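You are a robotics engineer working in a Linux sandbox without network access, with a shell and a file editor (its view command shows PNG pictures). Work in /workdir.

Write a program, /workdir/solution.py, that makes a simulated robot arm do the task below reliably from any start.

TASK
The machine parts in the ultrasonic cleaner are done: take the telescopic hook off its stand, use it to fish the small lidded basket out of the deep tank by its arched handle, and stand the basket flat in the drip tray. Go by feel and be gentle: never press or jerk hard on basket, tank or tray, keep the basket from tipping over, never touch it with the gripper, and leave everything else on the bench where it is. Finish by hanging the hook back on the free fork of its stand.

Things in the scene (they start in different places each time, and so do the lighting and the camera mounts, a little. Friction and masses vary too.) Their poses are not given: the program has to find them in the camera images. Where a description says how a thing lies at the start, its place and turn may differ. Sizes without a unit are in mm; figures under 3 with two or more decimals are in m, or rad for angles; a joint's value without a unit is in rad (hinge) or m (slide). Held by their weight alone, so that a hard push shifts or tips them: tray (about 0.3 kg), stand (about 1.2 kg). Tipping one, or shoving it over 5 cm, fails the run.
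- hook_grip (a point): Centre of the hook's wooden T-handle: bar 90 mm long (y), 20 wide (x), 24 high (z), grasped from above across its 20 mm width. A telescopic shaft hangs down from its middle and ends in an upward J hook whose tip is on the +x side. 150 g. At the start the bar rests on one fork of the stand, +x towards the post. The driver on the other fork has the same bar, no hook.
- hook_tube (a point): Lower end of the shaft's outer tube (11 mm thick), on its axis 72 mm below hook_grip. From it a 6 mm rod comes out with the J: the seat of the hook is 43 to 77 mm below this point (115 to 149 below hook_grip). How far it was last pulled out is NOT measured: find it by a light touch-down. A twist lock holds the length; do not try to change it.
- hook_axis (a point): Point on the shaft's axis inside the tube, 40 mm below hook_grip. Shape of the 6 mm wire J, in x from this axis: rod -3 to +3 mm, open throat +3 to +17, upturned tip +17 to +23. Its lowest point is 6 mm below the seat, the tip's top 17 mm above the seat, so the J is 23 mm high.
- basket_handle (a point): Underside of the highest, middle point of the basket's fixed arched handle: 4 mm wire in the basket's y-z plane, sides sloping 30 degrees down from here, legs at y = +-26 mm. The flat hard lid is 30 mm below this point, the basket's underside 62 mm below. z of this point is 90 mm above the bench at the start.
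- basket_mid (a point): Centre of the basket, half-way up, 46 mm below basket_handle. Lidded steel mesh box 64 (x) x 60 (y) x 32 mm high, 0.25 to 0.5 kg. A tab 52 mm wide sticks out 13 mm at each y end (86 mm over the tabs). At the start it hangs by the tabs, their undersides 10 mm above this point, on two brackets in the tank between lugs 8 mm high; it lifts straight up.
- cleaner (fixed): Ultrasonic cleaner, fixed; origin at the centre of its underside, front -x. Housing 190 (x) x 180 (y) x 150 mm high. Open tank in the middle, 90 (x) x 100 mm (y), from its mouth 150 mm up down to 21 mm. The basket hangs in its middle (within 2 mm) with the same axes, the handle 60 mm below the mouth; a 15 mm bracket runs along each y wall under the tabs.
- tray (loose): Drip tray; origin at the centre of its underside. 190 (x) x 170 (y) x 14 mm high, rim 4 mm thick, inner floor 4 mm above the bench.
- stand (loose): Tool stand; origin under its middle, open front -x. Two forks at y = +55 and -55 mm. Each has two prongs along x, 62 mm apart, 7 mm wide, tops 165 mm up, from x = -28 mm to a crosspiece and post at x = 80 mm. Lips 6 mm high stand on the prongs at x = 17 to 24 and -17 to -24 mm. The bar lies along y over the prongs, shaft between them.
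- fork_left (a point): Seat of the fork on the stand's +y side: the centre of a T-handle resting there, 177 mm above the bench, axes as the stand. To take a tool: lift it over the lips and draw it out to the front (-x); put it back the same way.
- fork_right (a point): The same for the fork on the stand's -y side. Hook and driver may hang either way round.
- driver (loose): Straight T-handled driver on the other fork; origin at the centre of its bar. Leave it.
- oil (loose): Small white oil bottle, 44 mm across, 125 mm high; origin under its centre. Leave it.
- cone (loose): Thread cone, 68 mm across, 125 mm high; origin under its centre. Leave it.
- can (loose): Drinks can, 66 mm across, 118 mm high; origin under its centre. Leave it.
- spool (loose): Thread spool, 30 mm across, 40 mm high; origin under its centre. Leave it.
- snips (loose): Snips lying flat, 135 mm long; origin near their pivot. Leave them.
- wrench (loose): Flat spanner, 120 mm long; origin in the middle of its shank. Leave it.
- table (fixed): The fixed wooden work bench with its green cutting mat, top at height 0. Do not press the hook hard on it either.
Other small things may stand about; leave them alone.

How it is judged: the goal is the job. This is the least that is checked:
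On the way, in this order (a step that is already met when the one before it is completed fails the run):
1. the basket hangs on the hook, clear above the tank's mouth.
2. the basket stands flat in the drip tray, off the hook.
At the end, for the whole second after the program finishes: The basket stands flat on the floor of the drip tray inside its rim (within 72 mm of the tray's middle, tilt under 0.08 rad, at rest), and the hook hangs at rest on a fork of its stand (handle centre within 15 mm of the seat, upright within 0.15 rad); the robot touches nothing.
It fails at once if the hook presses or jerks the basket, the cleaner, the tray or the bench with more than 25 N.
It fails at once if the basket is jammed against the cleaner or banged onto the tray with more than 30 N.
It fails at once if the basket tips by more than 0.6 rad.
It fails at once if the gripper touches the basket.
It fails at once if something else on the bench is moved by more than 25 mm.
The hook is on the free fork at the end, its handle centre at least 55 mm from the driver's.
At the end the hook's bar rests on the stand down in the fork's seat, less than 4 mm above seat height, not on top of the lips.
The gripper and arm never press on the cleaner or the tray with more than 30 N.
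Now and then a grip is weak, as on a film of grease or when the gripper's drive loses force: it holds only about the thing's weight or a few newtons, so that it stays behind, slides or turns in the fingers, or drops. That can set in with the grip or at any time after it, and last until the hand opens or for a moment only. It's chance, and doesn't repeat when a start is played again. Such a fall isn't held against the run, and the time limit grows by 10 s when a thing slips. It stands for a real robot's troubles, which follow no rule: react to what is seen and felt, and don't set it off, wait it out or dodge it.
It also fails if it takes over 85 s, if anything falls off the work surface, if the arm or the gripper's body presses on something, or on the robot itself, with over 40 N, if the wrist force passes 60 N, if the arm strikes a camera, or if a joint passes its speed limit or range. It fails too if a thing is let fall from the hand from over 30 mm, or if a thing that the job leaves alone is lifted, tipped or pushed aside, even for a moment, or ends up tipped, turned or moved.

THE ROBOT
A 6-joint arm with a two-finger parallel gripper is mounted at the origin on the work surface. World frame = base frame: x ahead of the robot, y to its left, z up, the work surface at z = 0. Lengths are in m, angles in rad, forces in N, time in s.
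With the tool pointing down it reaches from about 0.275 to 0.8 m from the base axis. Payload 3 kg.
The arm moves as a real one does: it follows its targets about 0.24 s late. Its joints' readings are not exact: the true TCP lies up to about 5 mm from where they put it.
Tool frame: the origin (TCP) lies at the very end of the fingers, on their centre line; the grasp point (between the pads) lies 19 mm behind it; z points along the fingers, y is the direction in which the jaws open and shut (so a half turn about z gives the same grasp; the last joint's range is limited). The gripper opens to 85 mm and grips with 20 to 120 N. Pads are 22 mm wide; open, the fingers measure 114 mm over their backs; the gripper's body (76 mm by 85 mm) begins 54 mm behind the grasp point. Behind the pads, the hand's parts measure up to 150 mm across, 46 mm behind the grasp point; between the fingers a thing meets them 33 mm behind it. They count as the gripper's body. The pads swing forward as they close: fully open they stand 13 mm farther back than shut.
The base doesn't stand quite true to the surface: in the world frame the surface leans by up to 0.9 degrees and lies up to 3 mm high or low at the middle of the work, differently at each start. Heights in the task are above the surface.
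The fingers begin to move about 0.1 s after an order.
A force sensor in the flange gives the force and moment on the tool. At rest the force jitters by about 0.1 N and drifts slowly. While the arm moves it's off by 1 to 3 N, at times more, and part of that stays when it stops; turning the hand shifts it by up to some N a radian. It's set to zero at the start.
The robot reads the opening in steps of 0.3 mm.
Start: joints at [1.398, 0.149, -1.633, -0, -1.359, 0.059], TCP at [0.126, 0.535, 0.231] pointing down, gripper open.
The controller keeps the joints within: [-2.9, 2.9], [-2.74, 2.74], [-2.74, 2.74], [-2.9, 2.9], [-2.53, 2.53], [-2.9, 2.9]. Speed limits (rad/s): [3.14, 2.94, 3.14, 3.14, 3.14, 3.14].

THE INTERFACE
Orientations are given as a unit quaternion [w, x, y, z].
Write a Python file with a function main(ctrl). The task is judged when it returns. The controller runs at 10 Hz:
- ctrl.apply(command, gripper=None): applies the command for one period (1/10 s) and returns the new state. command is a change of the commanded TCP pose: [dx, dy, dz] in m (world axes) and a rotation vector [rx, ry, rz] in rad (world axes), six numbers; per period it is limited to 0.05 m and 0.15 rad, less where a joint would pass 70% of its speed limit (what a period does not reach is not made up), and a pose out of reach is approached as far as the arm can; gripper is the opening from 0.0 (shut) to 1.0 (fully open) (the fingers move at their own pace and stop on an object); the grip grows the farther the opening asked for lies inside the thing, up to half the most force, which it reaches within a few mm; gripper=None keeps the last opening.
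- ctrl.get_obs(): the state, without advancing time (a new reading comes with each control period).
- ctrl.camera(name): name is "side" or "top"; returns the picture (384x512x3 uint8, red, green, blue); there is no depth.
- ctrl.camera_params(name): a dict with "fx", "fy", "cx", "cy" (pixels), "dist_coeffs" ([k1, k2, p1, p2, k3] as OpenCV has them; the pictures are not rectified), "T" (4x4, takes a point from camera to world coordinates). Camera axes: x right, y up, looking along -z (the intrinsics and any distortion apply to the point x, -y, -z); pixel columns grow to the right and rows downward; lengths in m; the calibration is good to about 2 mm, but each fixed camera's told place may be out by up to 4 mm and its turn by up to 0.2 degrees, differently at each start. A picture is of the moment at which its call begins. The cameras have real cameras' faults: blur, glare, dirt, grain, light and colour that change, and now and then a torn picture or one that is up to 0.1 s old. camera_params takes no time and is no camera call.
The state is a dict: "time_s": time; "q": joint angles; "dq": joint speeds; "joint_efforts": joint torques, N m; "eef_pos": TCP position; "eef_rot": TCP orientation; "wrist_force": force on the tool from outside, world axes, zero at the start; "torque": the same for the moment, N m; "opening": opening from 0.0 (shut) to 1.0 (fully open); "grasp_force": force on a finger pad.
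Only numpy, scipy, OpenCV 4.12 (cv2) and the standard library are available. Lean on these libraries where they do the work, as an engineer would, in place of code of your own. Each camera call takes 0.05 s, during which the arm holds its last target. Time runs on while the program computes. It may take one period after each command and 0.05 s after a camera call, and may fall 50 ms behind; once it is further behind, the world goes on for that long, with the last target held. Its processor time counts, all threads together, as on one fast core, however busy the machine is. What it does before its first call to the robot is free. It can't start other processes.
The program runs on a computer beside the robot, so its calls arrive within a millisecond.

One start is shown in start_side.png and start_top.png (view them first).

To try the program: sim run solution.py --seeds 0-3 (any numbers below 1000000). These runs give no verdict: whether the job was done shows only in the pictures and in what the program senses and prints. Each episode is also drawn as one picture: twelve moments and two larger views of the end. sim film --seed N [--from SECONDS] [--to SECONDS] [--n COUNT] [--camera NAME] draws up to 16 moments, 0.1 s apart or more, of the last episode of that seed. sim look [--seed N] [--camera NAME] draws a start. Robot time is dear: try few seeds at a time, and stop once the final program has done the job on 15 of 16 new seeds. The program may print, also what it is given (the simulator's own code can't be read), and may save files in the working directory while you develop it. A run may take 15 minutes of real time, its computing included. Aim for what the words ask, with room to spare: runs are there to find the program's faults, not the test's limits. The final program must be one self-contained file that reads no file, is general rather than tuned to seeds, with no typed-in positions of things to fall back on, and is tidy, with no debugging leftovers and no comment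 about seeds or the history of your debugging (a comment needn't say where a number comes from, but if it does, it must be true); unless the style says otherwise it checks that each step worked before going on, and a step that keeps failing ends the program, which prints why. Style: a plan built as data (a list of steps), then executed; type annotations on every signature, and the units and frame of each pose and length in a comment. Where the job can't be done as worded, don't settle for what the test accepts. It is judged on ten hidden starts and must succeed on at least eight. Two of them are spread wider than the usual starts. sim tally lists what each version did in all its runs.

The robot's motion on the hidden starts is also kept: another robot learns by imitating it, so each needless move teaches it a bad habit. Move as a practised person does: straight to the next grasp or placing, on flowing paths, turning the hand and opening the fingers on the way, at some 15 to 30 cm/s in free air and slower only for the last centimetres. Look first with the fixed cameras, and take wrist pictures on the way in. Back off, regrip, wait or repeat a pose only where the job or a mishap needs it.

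View /workdir/start_side.png

View /workdir/start_top.png

```bash
cd /workdir; ls -la; sim --help; nproc; python3 -c "import numpy, scipy, cv2; print(numpy.__version__, scipy.__version__, cv2.__version__)"; pip list 2>/dev/null
```

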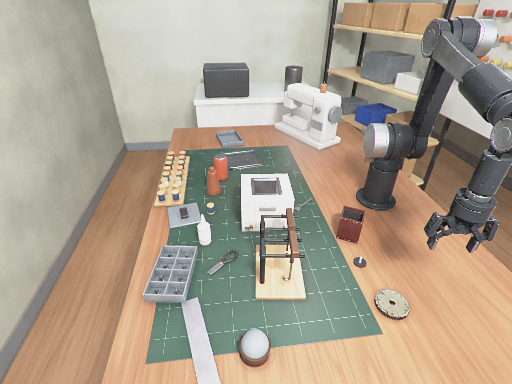

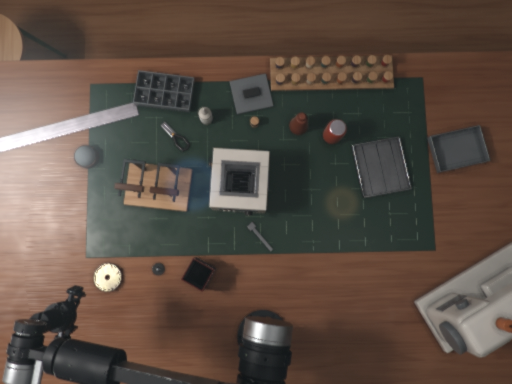

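```text
total 540
drwxr-xr-x  3 agent agent   4096 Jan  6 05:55 .
drwxr-xr-x 23 root  root    4096 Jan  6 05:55 ..
drwxr-xr-x  2 agent agent   4096 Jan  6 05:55 pics
-rw-r--r--  1 agent agent 325062 Jan  1  1970 start_side.png
-rw-r--r--  1 agent agent 210225 Jan  1  1970 start_top.png
usage: sim [-h] {run,look,film,tally} ...

positional arguments:
  {run,look,film,tally}

options:
  -h, --help            show this help message and exit
4
2.3.5 1.16.1 4.12.0
```

```bash
cd /workdir; for c in run look film tally; do sim $c --help; done; ls pics
cat > cap.py <<'E'
import numpy as np, cv2, pickle, time, os
def main(ctrl):
    d={'obs':ctrl.get_obs()}
    for n in ('top','side'):
        d[n]=[ctrl.camera(n) for _ in range(4)]
        d[n+'_p']=ctrl.camera_params(n)
        print(d[n+'_p'])
    print(d['obs'])
    os.makedirs('caps',exist_ok=True)
    pickle.dump(d,open('caps/%d.pkl'%time.time_ns(),'wb'))
E
time sim run cap.py --seeds 0
```

```bash
cd /workdir; python3 -c "
import cv2
a=cv2.imread('start_top.png');b=cv2.imread('start_side.png')
cv2.imwrite('/tmp/a.png',cv2.resize(a[120:240,100:430],None,fx=5,fy=5,interpolation=cv2.INTER_CUBIC))
cv2.imwrite('/tmp/b.png',cv2.resize(b[120:310,190:340],None,fx=6,fy=6,interpolation=cv2.INTER_CUBIC))"
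```

View /tmp/a.png

View /tmp/b.png

```text
usage: sim run [-h] [--seeds SEEDS] [--film] program

positional arguments:
  program

options:
  -h, --help     show this help message and exit
  --seeds SEEDS
  --film
usage: sim look [-h] [--seed SEED] [--camera CAMERA]

options:
  -h, --help       show this help message and exit
  --seed SEED
  --camera CAMERA
usage: sim film [-h] [--seed SEED] [--from START] [--to STOP] [--n N]
                [--camera CAMERA]

options:
  -h, --help       show this help message and exit
  --seed SEED
  --from START
  --to STOP
  --n N
  --camera CAMERA
usage: sim tally [-h] [program]

positional arguments:
  program

options:
  -h, --help  show this help message and exit
seed 0: ran (1.7 s)
  peaks (forces smoothed over 0.04 s; joint_speed as a share of its limit): {'wrist_N': 0.02, 'joint_speed': 0.0}
  printed:
    {'fx': 484.8, 'fy': 484.25600000000003, 'cx': 248.82266666666666, 'cy': 178.32666666666668, 'dist_coeffs': array([0., 0., 0., 0., 0.]), 'T': array([[-0.00589504,  0.98782862, -0.15543441,  0.28774003],
           [-0.99995569, -0.00696407, -0.00633408,  0.01615055],
           [-0.00733944,  0.15539019,  0.98782591,  1.65652145],
           [ 0.        ,  0.        ,  0.        ,  1.        ]])}
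    {'fx': 293.08000000000004, 'fy': 293.168, 'cx': 257.48400000000004, 'cy': 186.324, 'dist_coeffs': array([-0.0326 ,  0.03686, -0.00016, -0.00024, -0.01284]), 'T': array([[-0.99207683, -0.05192346,  0.11440072,  0.66233265],
           [ 0.12435728, -0.53528104,  0.83546961,  0.9826615 ],
           [ 0.01785607,  0.8430766 ,  0.53749698,  0.74128867],
           [ 0.        ,  0.        ,  0.        ,  1.        ]])}
    {'time_s': 0.0, 'q': array([ 1.39786961e+00,  1.49593691e-01, -1.63348299e+00,  9.13031755e-05,
           -1.35949593e+00,  5.88200748e-02]), 'dq': array([ 1.49361883e-03, -7.26750047e-04, -2.89189235e-03, -1.47703464e-03,
           -2.21305877e-03,  4.05014318e-05]), 'joint_efforts': array([ 1.30444732e-03, -3.48931952e+01,  2.00766850e+01, -7.03076306e-01,
           -2.89297469e-02,  5.57731649e-03]), 'eef_pos': array([0.1262841 , 0.53507948, 0.23078633]), 'eef_rot': array([ 2.92840821e-04,  7.84122551e-01,  6.20605820e-01, -3.95369586e-04]), 'wrist_force': array([0., 0., 0.]), 'torque': array([-6.48217884e-05, -9.12063272e-04,  5.51716558e-04]), 'grasp_force': 0.0, 'opening': 1.0002927400468384}
1 run

real	0m13.859s
user	0m0.065s
sys	0m0.024s
```

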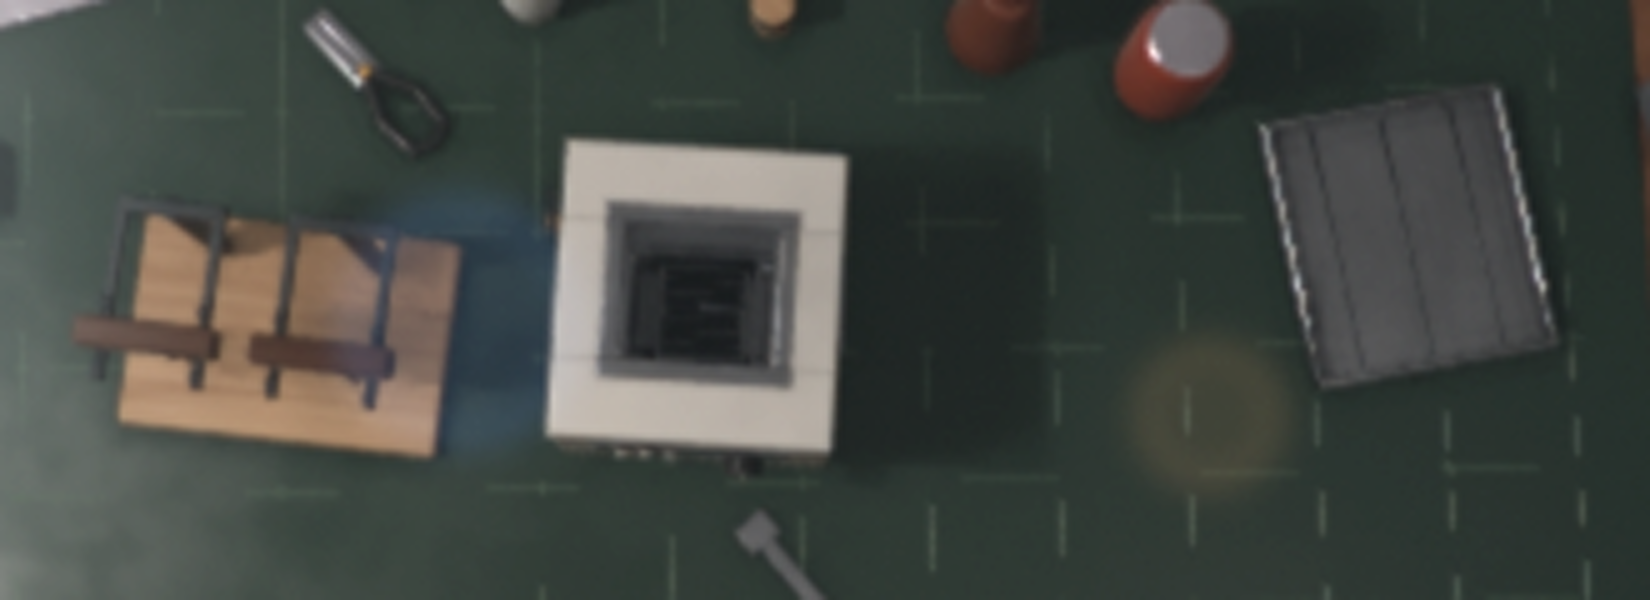

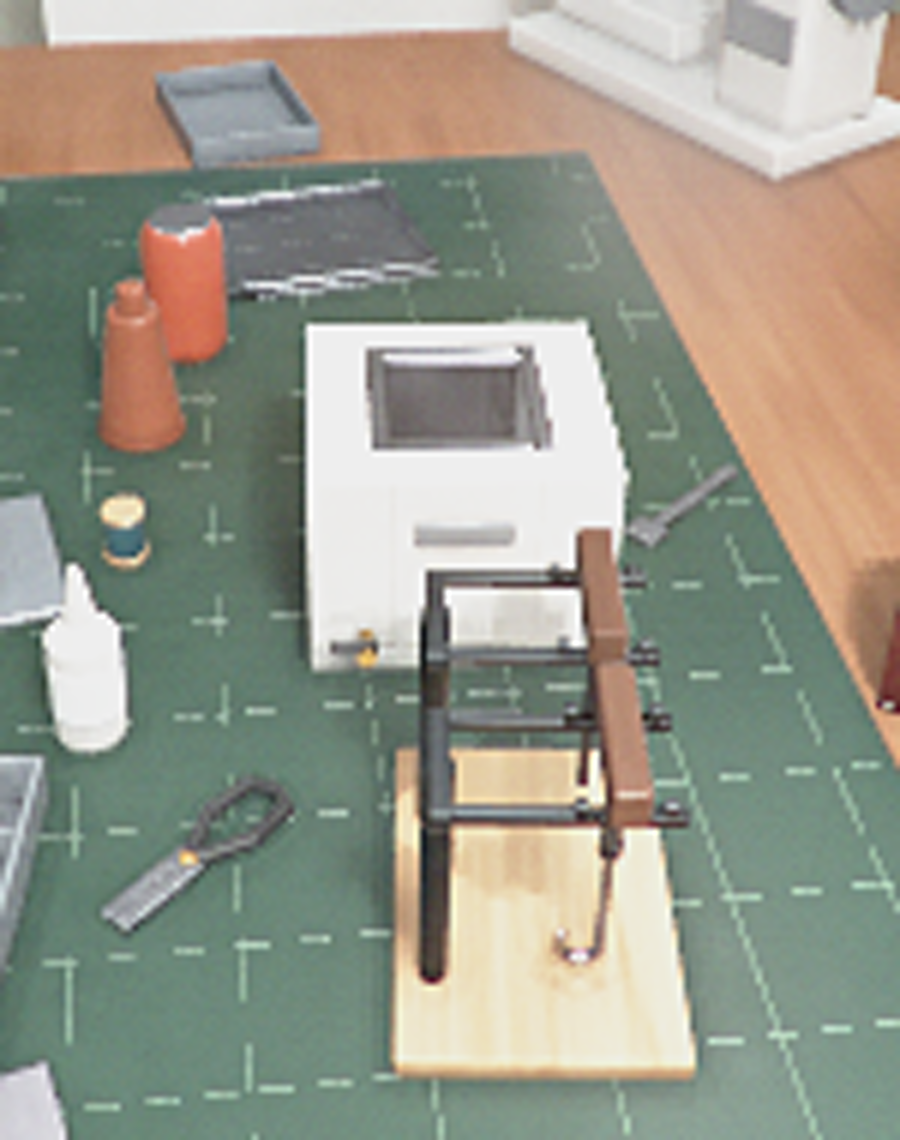

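```bash
cd /workdir; sed -i '/print/d' cap.py; time sim run cap.py --seeds 1-15 | grep -v peaks; ls caps pics; python3 -c "
import pickle,glob,cv2,numpy as np
D=[pickle.load(open(f,'rb')) for f in sorted(glob.glob('caps/*'))]
for n in ('top','side'):
    im=[d[n][0][...,::-1] for d in D]
    cv2.imwrite('/tmp/%s.png'%n,np.vstack([np.hstack(im[i:i+4]) for i in range(0,16,4)]))
for d in D: print(d['top_p']['T'][:3,3],d['side_p']['T'][:3,3],d['obs']['eef_pos'])
"
```

View /tmp/top.png

View /tmp/side.png

```text
seed 1: ran (1.7 s)
seed 2: ran (1.7 s)
seed 3: ran (1.7 s)
seed 4: ran (1.7 s)
seed 5: ran (1.7 s)
seed 6: ran (1.7 s)
seed 7: ran (1.7 s)
seed 8: ran (1.7 s)
seed 9: ran (1.7 s)
seed 10: ran (1.7 s)
seed 11: ran (1.7 s)
seed 12: ran (1.7 s)
seed 13: ran (1.7 s)
seed 14: ran (1.7 s)
seed 15: ran (1.7 s)
15 run
caps:
1799214981326086471.pkl
1799215014708219230.pkl
1799215014850449415.pkl
1799215015271481225.pkl
1799215015338805454.pkl
1799215029903621139.pkl
1799215030852326783.pkl
1799215031855470585.pkl
1799215032161804234.pkl
1799215044944915773.pkl
1799215044990334683.pkl
1799215045690012928.pkl
1799215045778095665.pkl
1799215056431069311.pkl
1799215057532464359.pkl
1799215058077329729.pkl

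pics:
[0.28774003 0.01615055 1.65652145] [0.66233265 0.9826615  0.74128867] [0.1262841  0.53507948 0.23078633]
[0.27022699 0.0335402  1.67503815] [0.63083161 1.0075944  0.73404318] [0.12626697 0.53507339 0.23073919]
[0.29312728 0.04117834 1.67939865] [0.67089044 1.00396616 0.74219528] [0.12626382 0.53506239 0.23074593]
[0.28776065 0.03144057 1.68596035] [0.684078   0.97891148 0.7585019 ] [0.1262445  0.53507323 0.230749  ]
[0.27752092 0.04023499 1.67850896] [0.65534378 0.99802956 0.77611281] [0.12623637 0.53506739 0.2307528 ]
[0.28165542 0.03079966 1.66714694] [0.64599103 0.99051109 0.76069365] [0.12627318 0.53507226 0.23076704]
[0.32710639 0.02143742 1.67342231] [0.67107559 0.98556012 0.745753  ] [0.12628032 0.53504477 0.23076986]
[0.31196026 0.05195491 1.67160552] [0.68130286 0.99253504 0.76567458] [0.12624778 0.53504887 0.23072404]
[0.25791529 0.01121336 1.65944894] [0.63887525 0.9742225  0.76365707] [0.12630418 0.53505701 0.2307406 ]
[0.29729346 0.04764557 1.68183587] [0.68319278 1.00872621 0.74653606] [0.12621107 0.53508403 0.23080101]
[0.32510944 0.02232361 1.68998805] [0.68724388 1.0015568  0.77378358] [0.12624918 0.53507063 0.23072199]
[0.27543159 0.05881346 1.66841121] [0.63835592 1.01191193 0.75706271] [0.12625739 0.53506306 0.23073636]
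[0.26947281 0.0406368  1.68216358] [0.66370982 0.99070167 0.76457432] [0.12626906 0.53504849 0.23073217]
[0.32022429 0.02999518 1.68352295] [0.65530985 0.99217571 0.76230874] [0.12624417 0.53507851 0.23076604]
[0.29111082 0.04763618 1.67136868] [0.64848179 0.98975889 0.74400342] [0.1262907  0.53505279 0.23069805]
[0.27305329 0.02535782 1.67716423] [0.65502024 0.99051135 0.76929157] [0.1262807  0.53504591 0.23073567]

real	0m58.658s
user	0m0.060s
sys	0m0.051s
```

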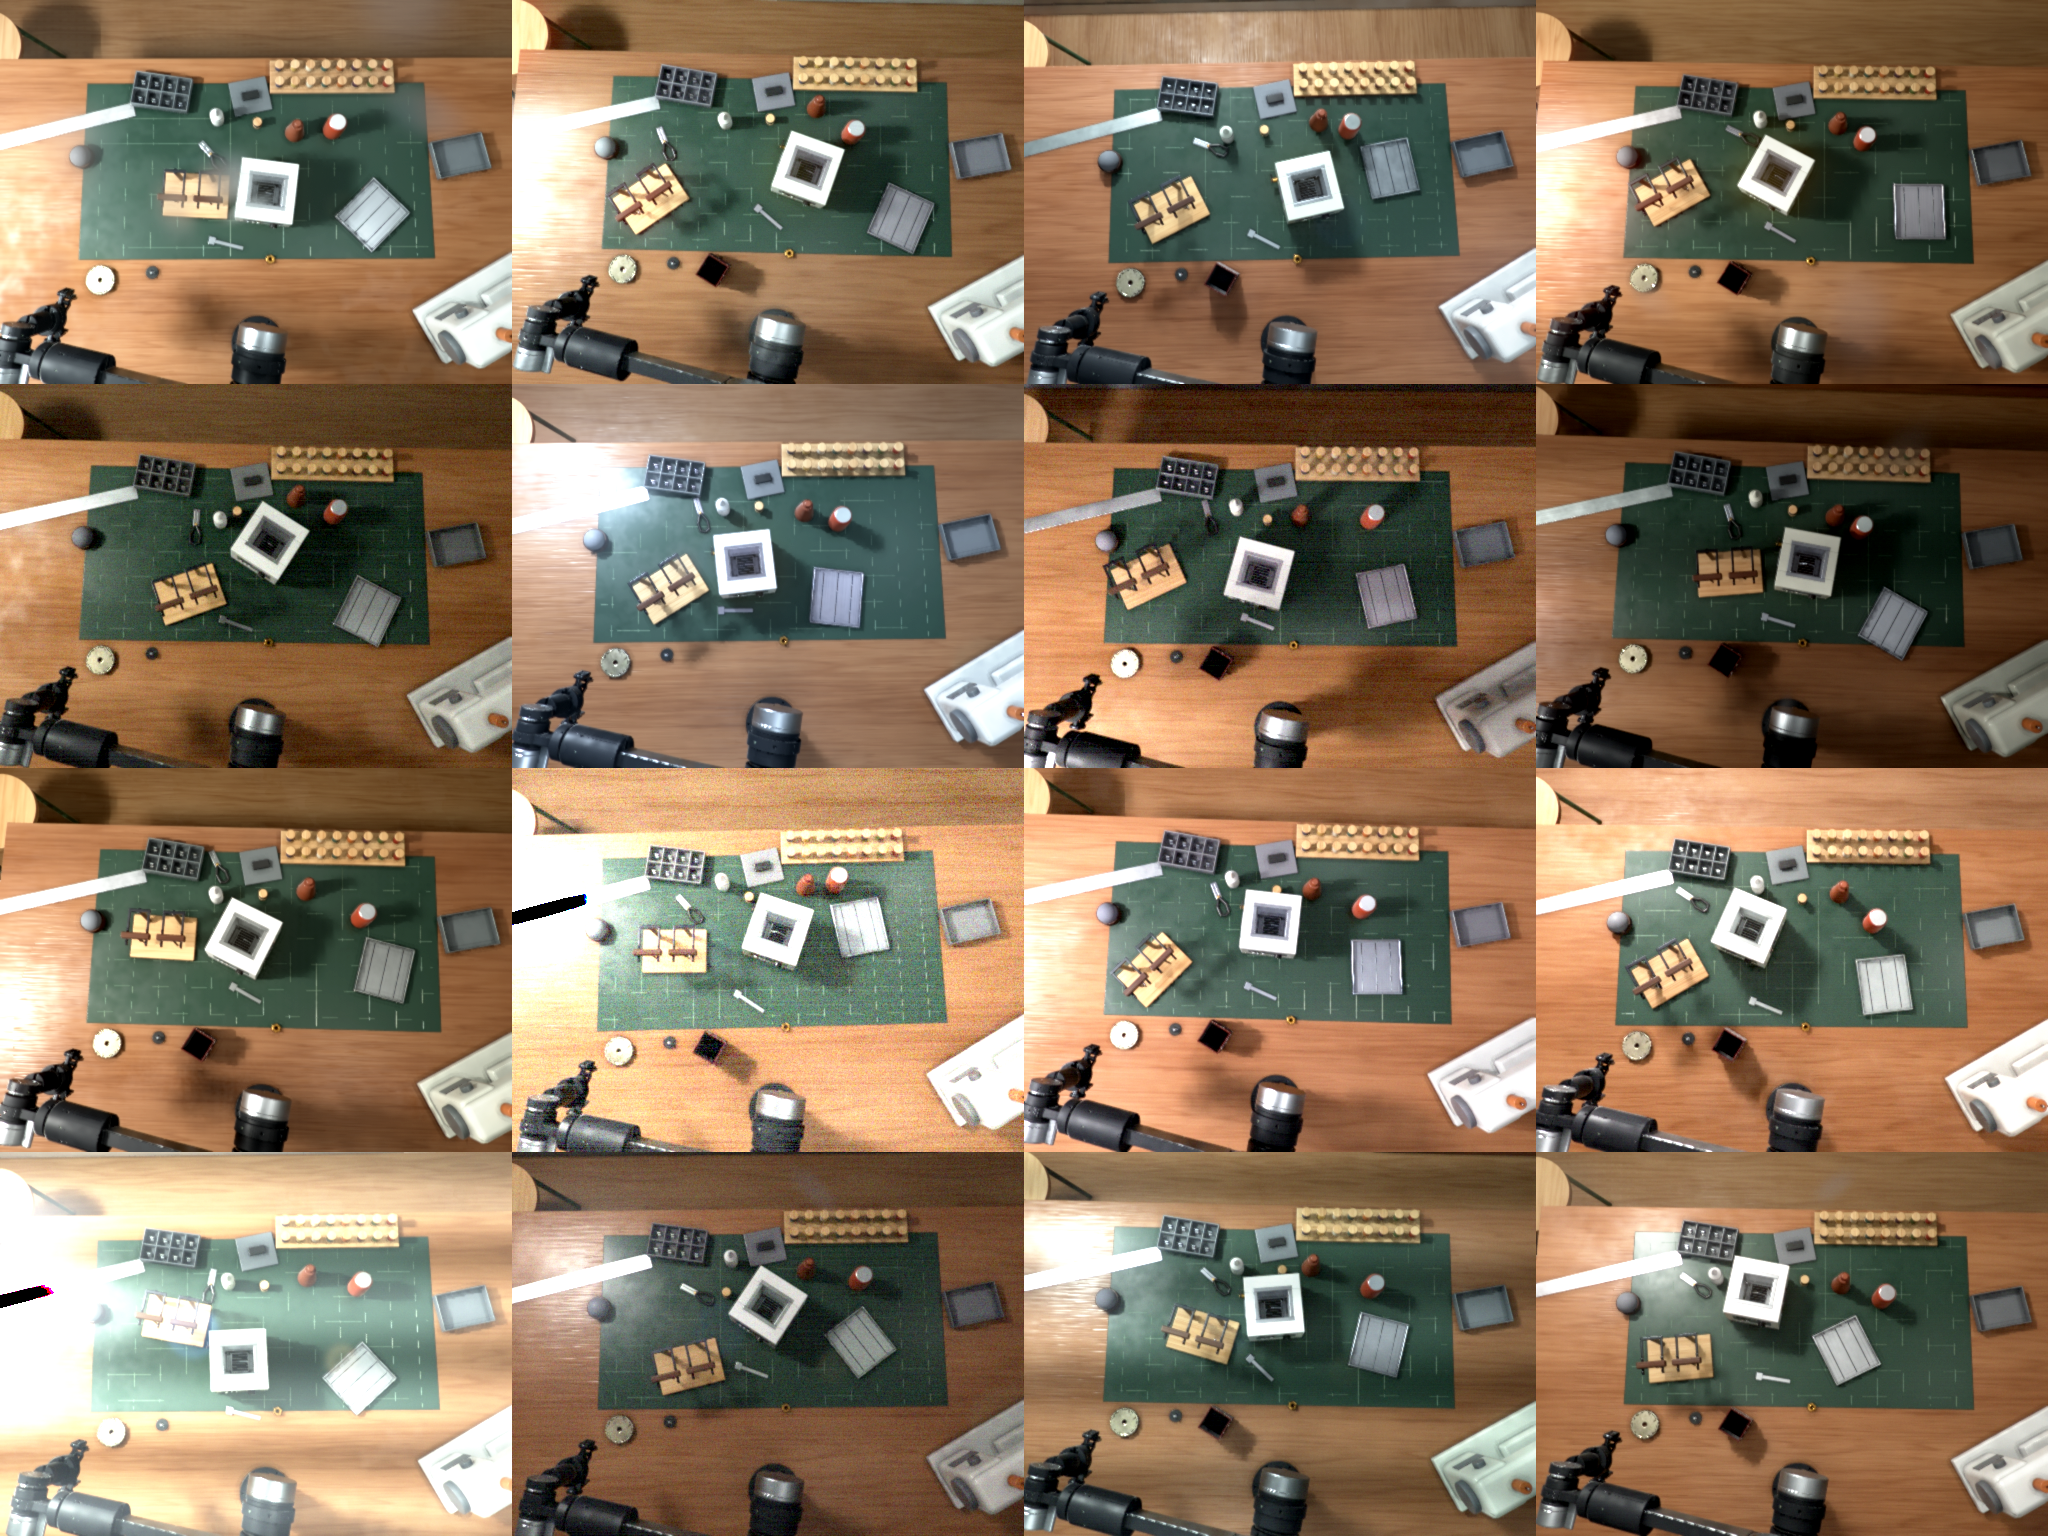

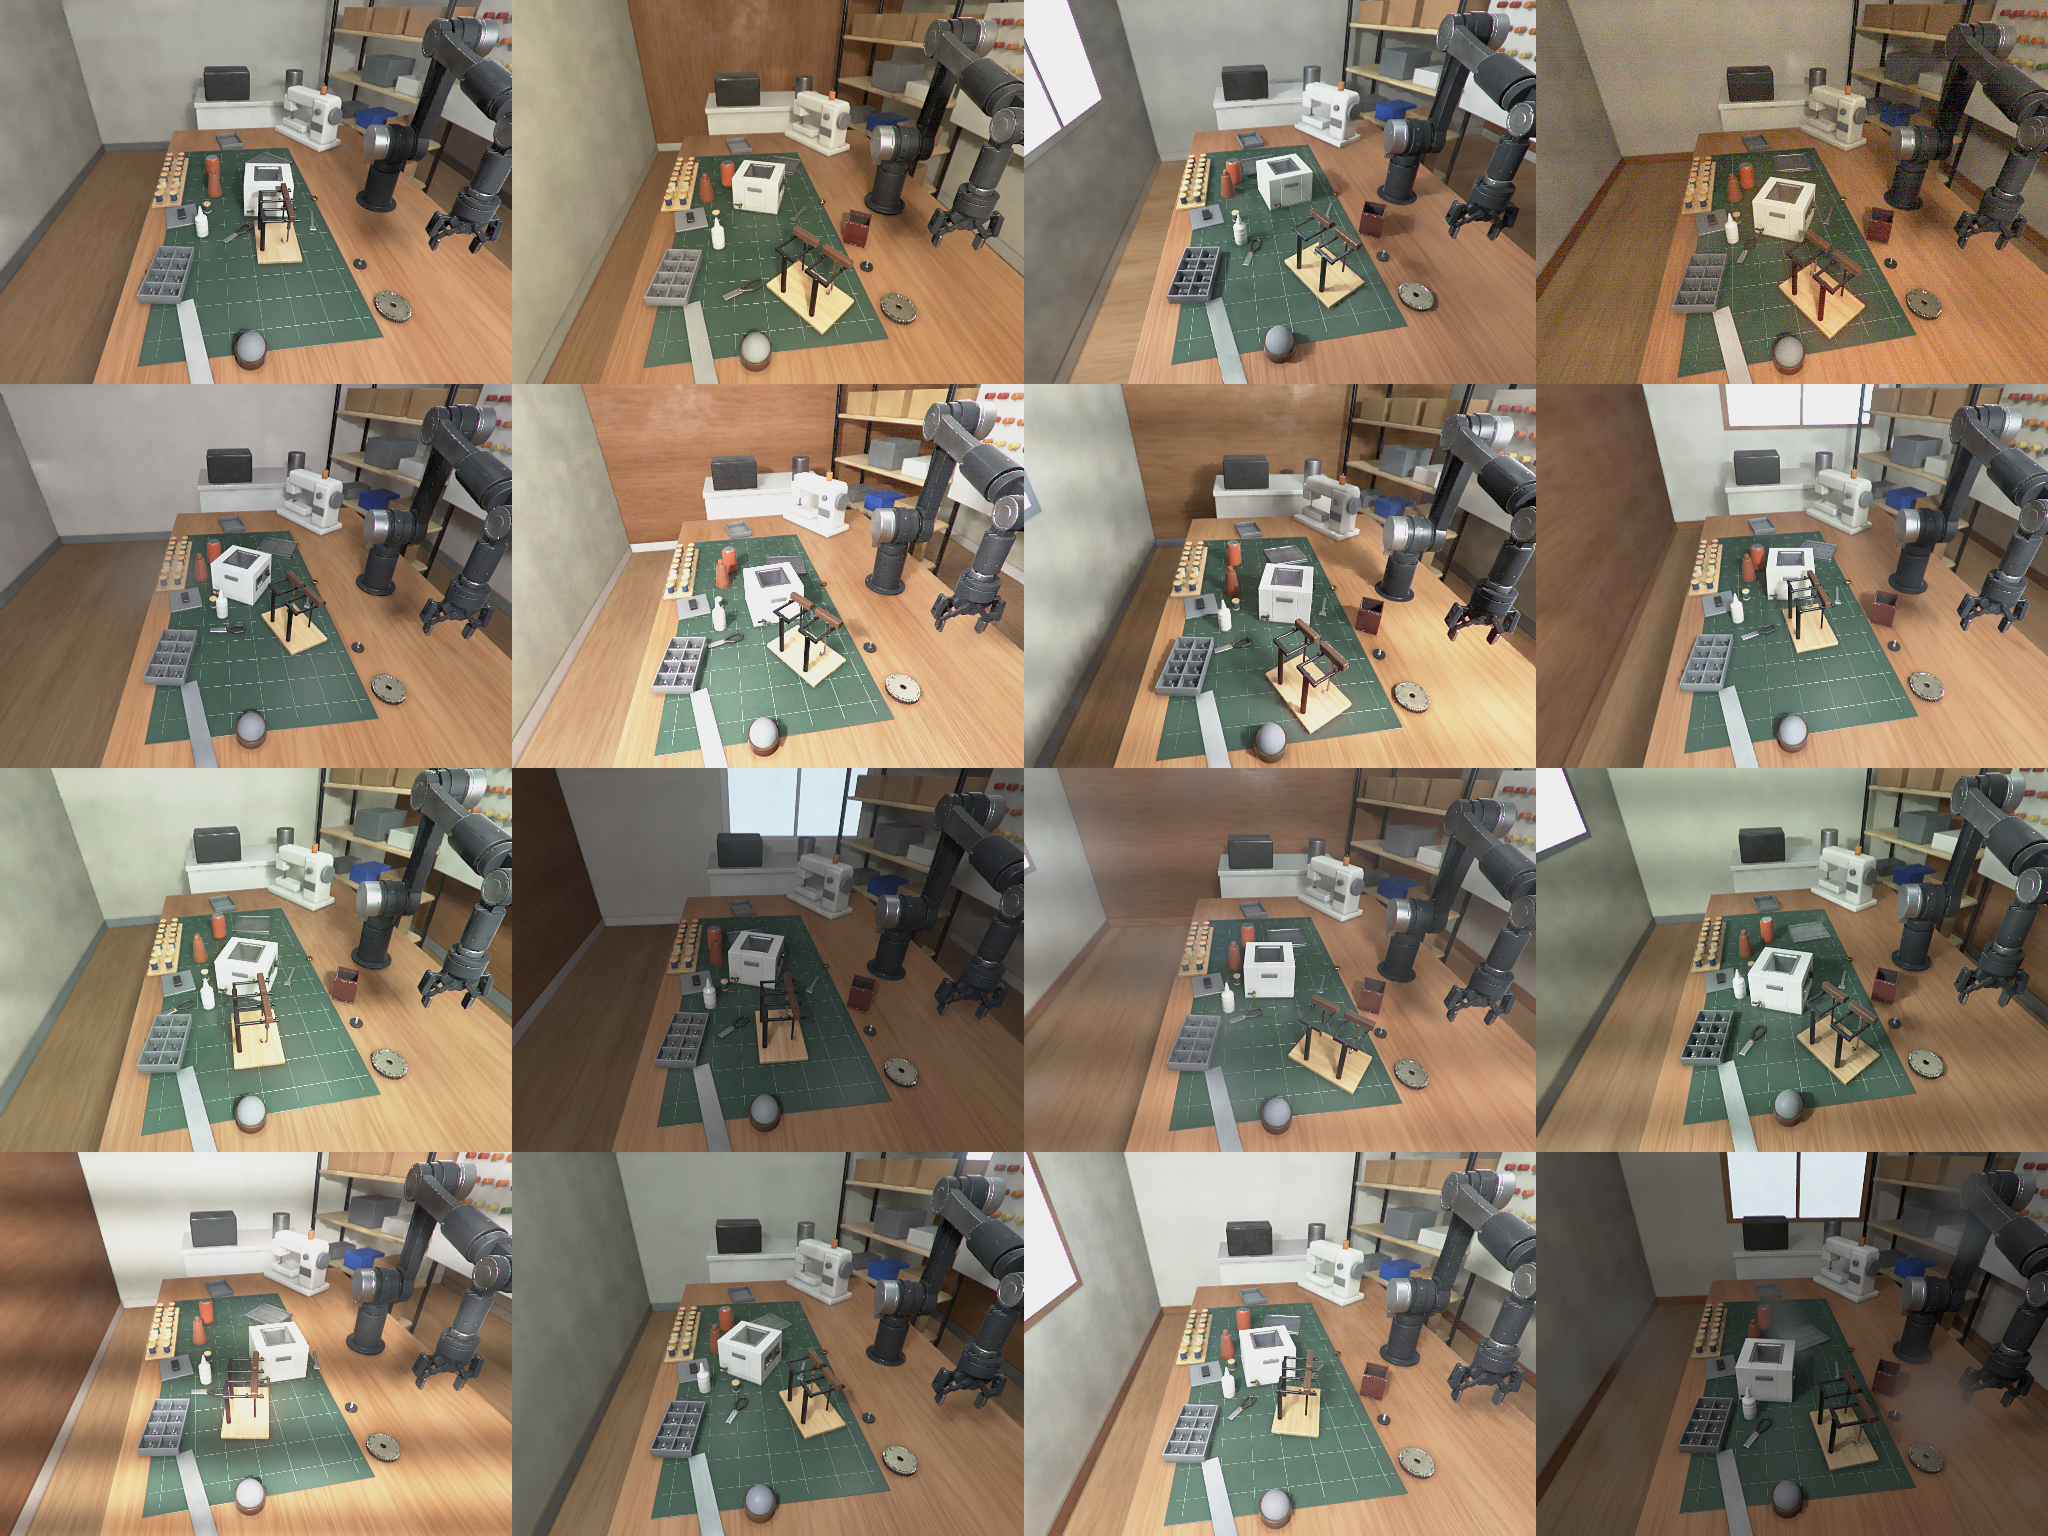

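```bash
cd /workdir; cat > /tmp/z.py <<'E'
import pickle,glob,cv2,numpy as np
D=[pickle.load(open(f,'rb')) for f in sorted(glob.glob('caps/*'))]
c=[(278,228),(298,278),(300,260),(288,282),(297,228),(298,255),(288,292),(275,228),(258,255),(270,255),(312,272),(305,262),(245,245),(305,242),(275,242),(312,272)]
im=[]
for d,(x,y) in zip(D,c):
    a=np.mean(d['side'],0)[y-60:y+60,x-50:x+50,::-1]
    a=np.clip(a*230/np.percentile(a,98),0,255).astype(np.uint8)
    im.append(cv2.resize(a,None,fx=5,fy=5,interpolation=cv2.INTER_CUBIC))
for k in (0,1):
    cv2.imwrite('/tmp/s%d.png'%k,np.vstack([np.hstack(im[i:i+4]) for i in (8*k,8*k+4)]))
E
python3 /tmp/z.py
```

View /tmp/s0.png

View /tmp/s1.png

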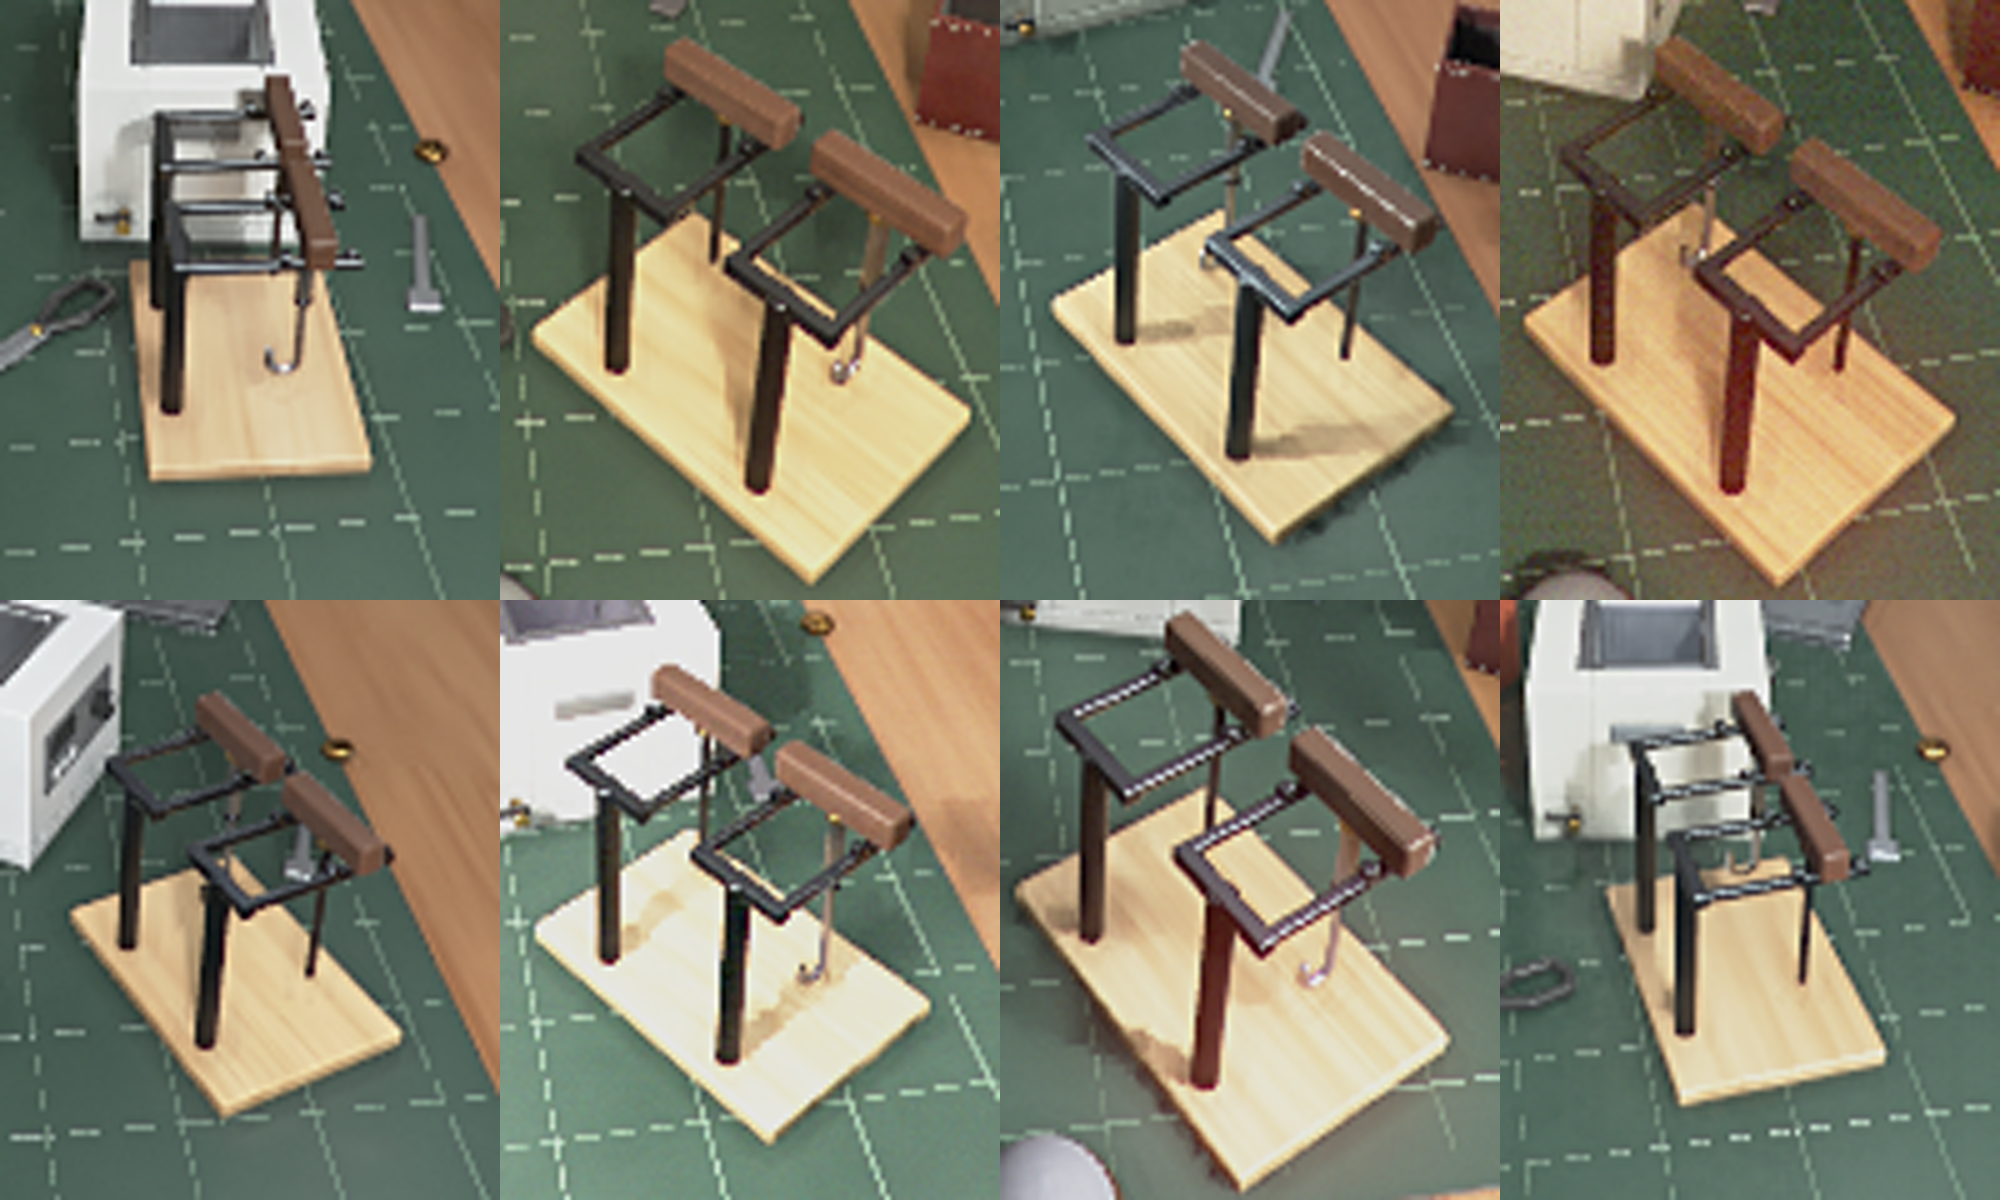

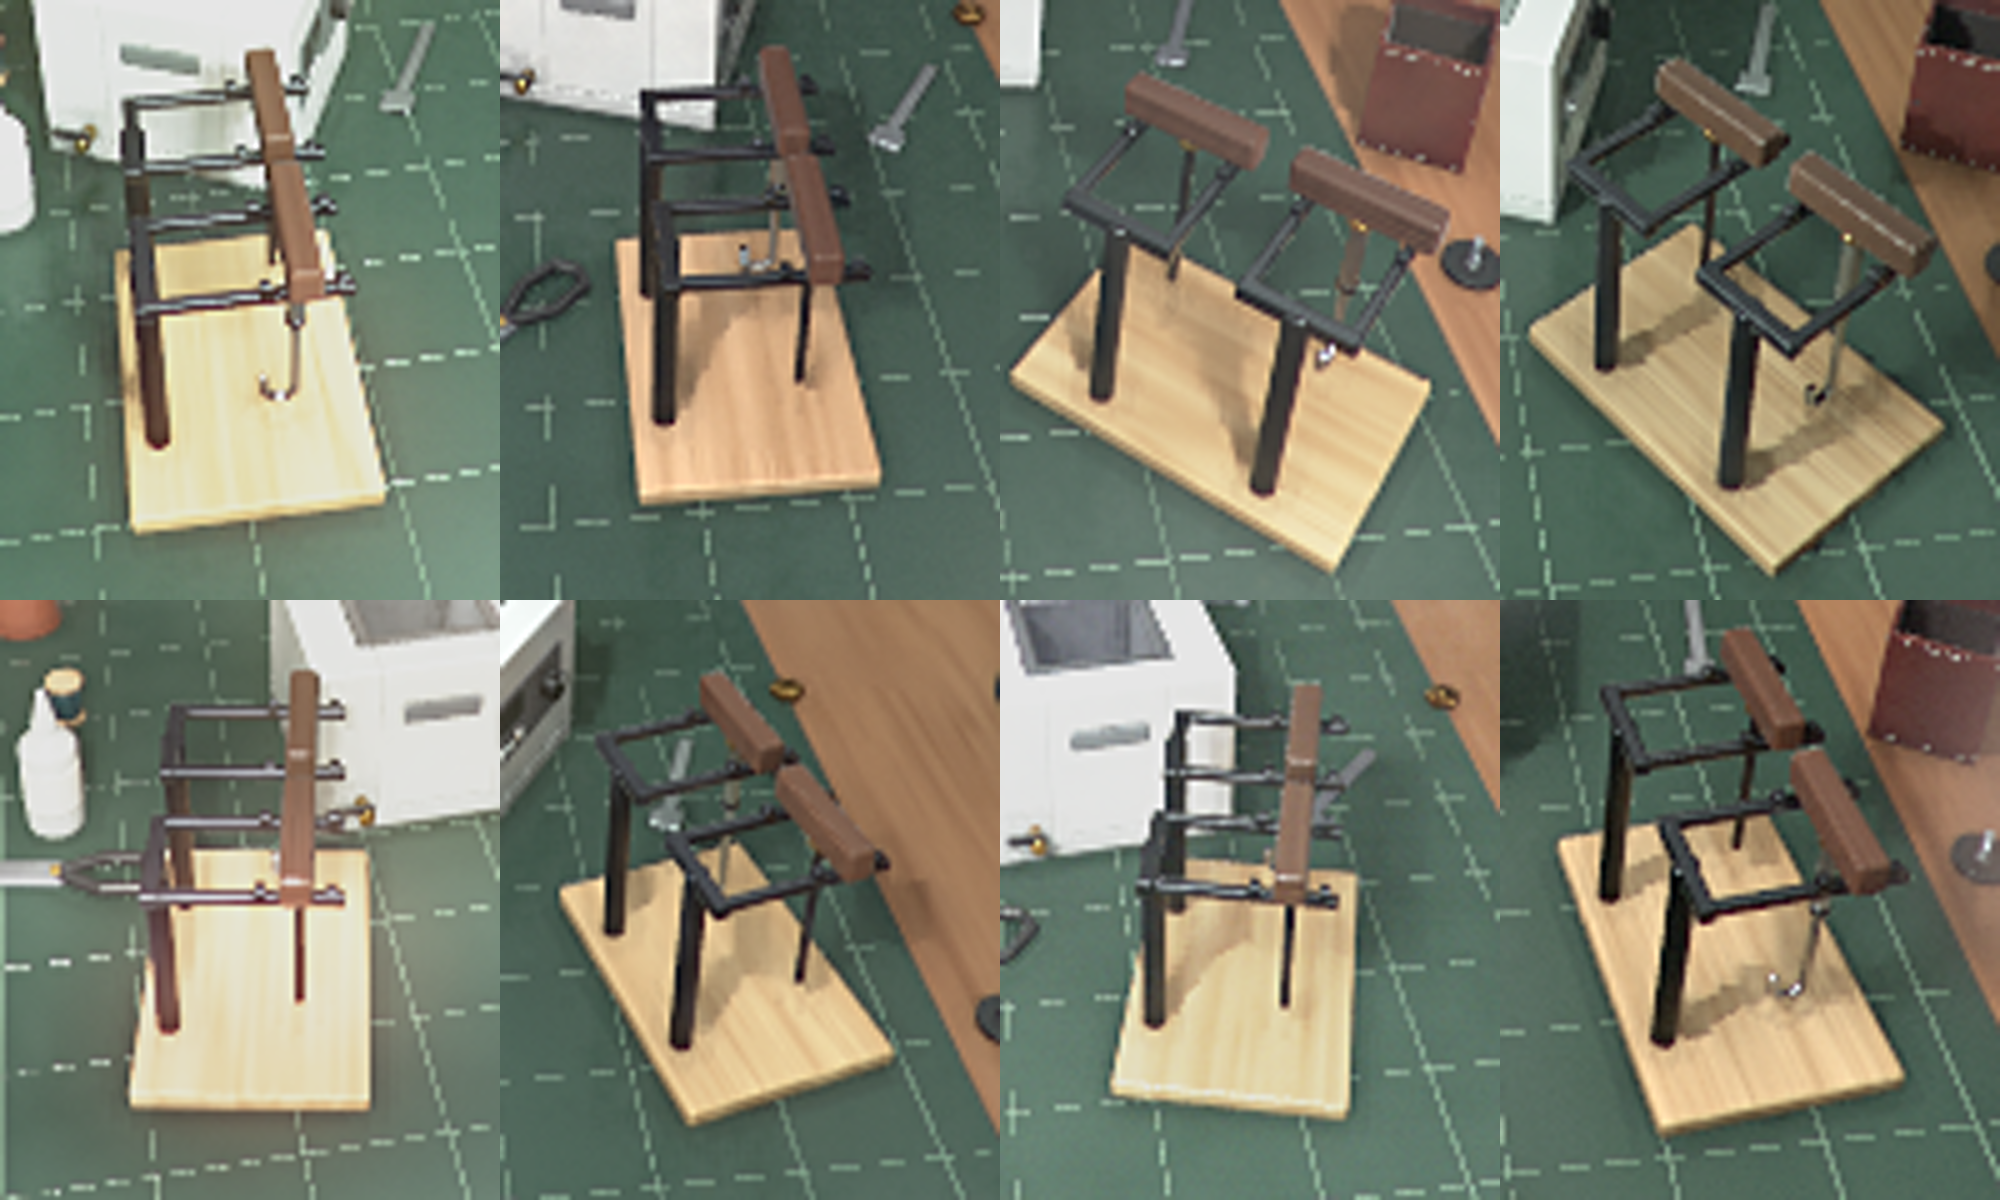

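```bash
cd /workdir; cat > /tmp/z.py <<'E'
import pickle,glob,cv2,numpy as np
D=[pickle.load(open(f,'rb')) for f in sorted(glob.glob('caps/*'))]
def proj(p,X):
    T=p['T'];c=(X-T[:3,3])@T[:3,:3]*[1,-1,-1]
    K=np.array([[p['fx'],0,p['cx']],[0,p['fy'],p['cy']],[0,0,1]])
    return cv2.projectPoints(c.reshape(-1,3),np.zeros(3),np.zeros(3),K,p['dist_coeffs'])[0].reshape(X.shape[:-1]+(2,))
def rect(d,n,c,z,h=0.15):
    u=np.arange(-h,h,0.0005)
    X=np.stack(np.broadcast_arrays(c[0]-u[:,None],c[1]-u[None,:],z),-1)
    a=np.mean(d[n],0)[...,::-1].astype(np.float32)
    o=np.clip(cv2.remap(a,proj(d[n+'_p'],X).astype(np.float32),None,cv2.INTER_CUBIC),0,255).astype(np.uint8)
    for k in range(0,600,100): o[k,::6]=(0,255,255);o[::6,k]=(0,255,255)
    return o
d=D[8]
rows=[]
for n in('top','side'):
    rows.append(np.hstack([rect(d,n,(0.48,0.30),0.012),rect(d,n,(0.48,0.30),0.189),rect(d,n,(0.48,0.03),0.15)]))
cv2.imwrite('/tmp/a.png',np.vstack(rows))
for k in (9,12):
    print([ [round(float(np.abs(a.astype(float)-D[k][n][0]).mean()),1) for a in D[k][n]] for n in ('top','side')])
E
python3 /tmp/z.py
```

View /tmp/a.png

```text
[[0.0, 10.8, 9.7, 9.6], [0.0, 1.6, 1.5, 1.4]]
[[0.0, 25.9, 20.4, 8.5], [0.0, 22.1, 15.8, 7.4]]
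```

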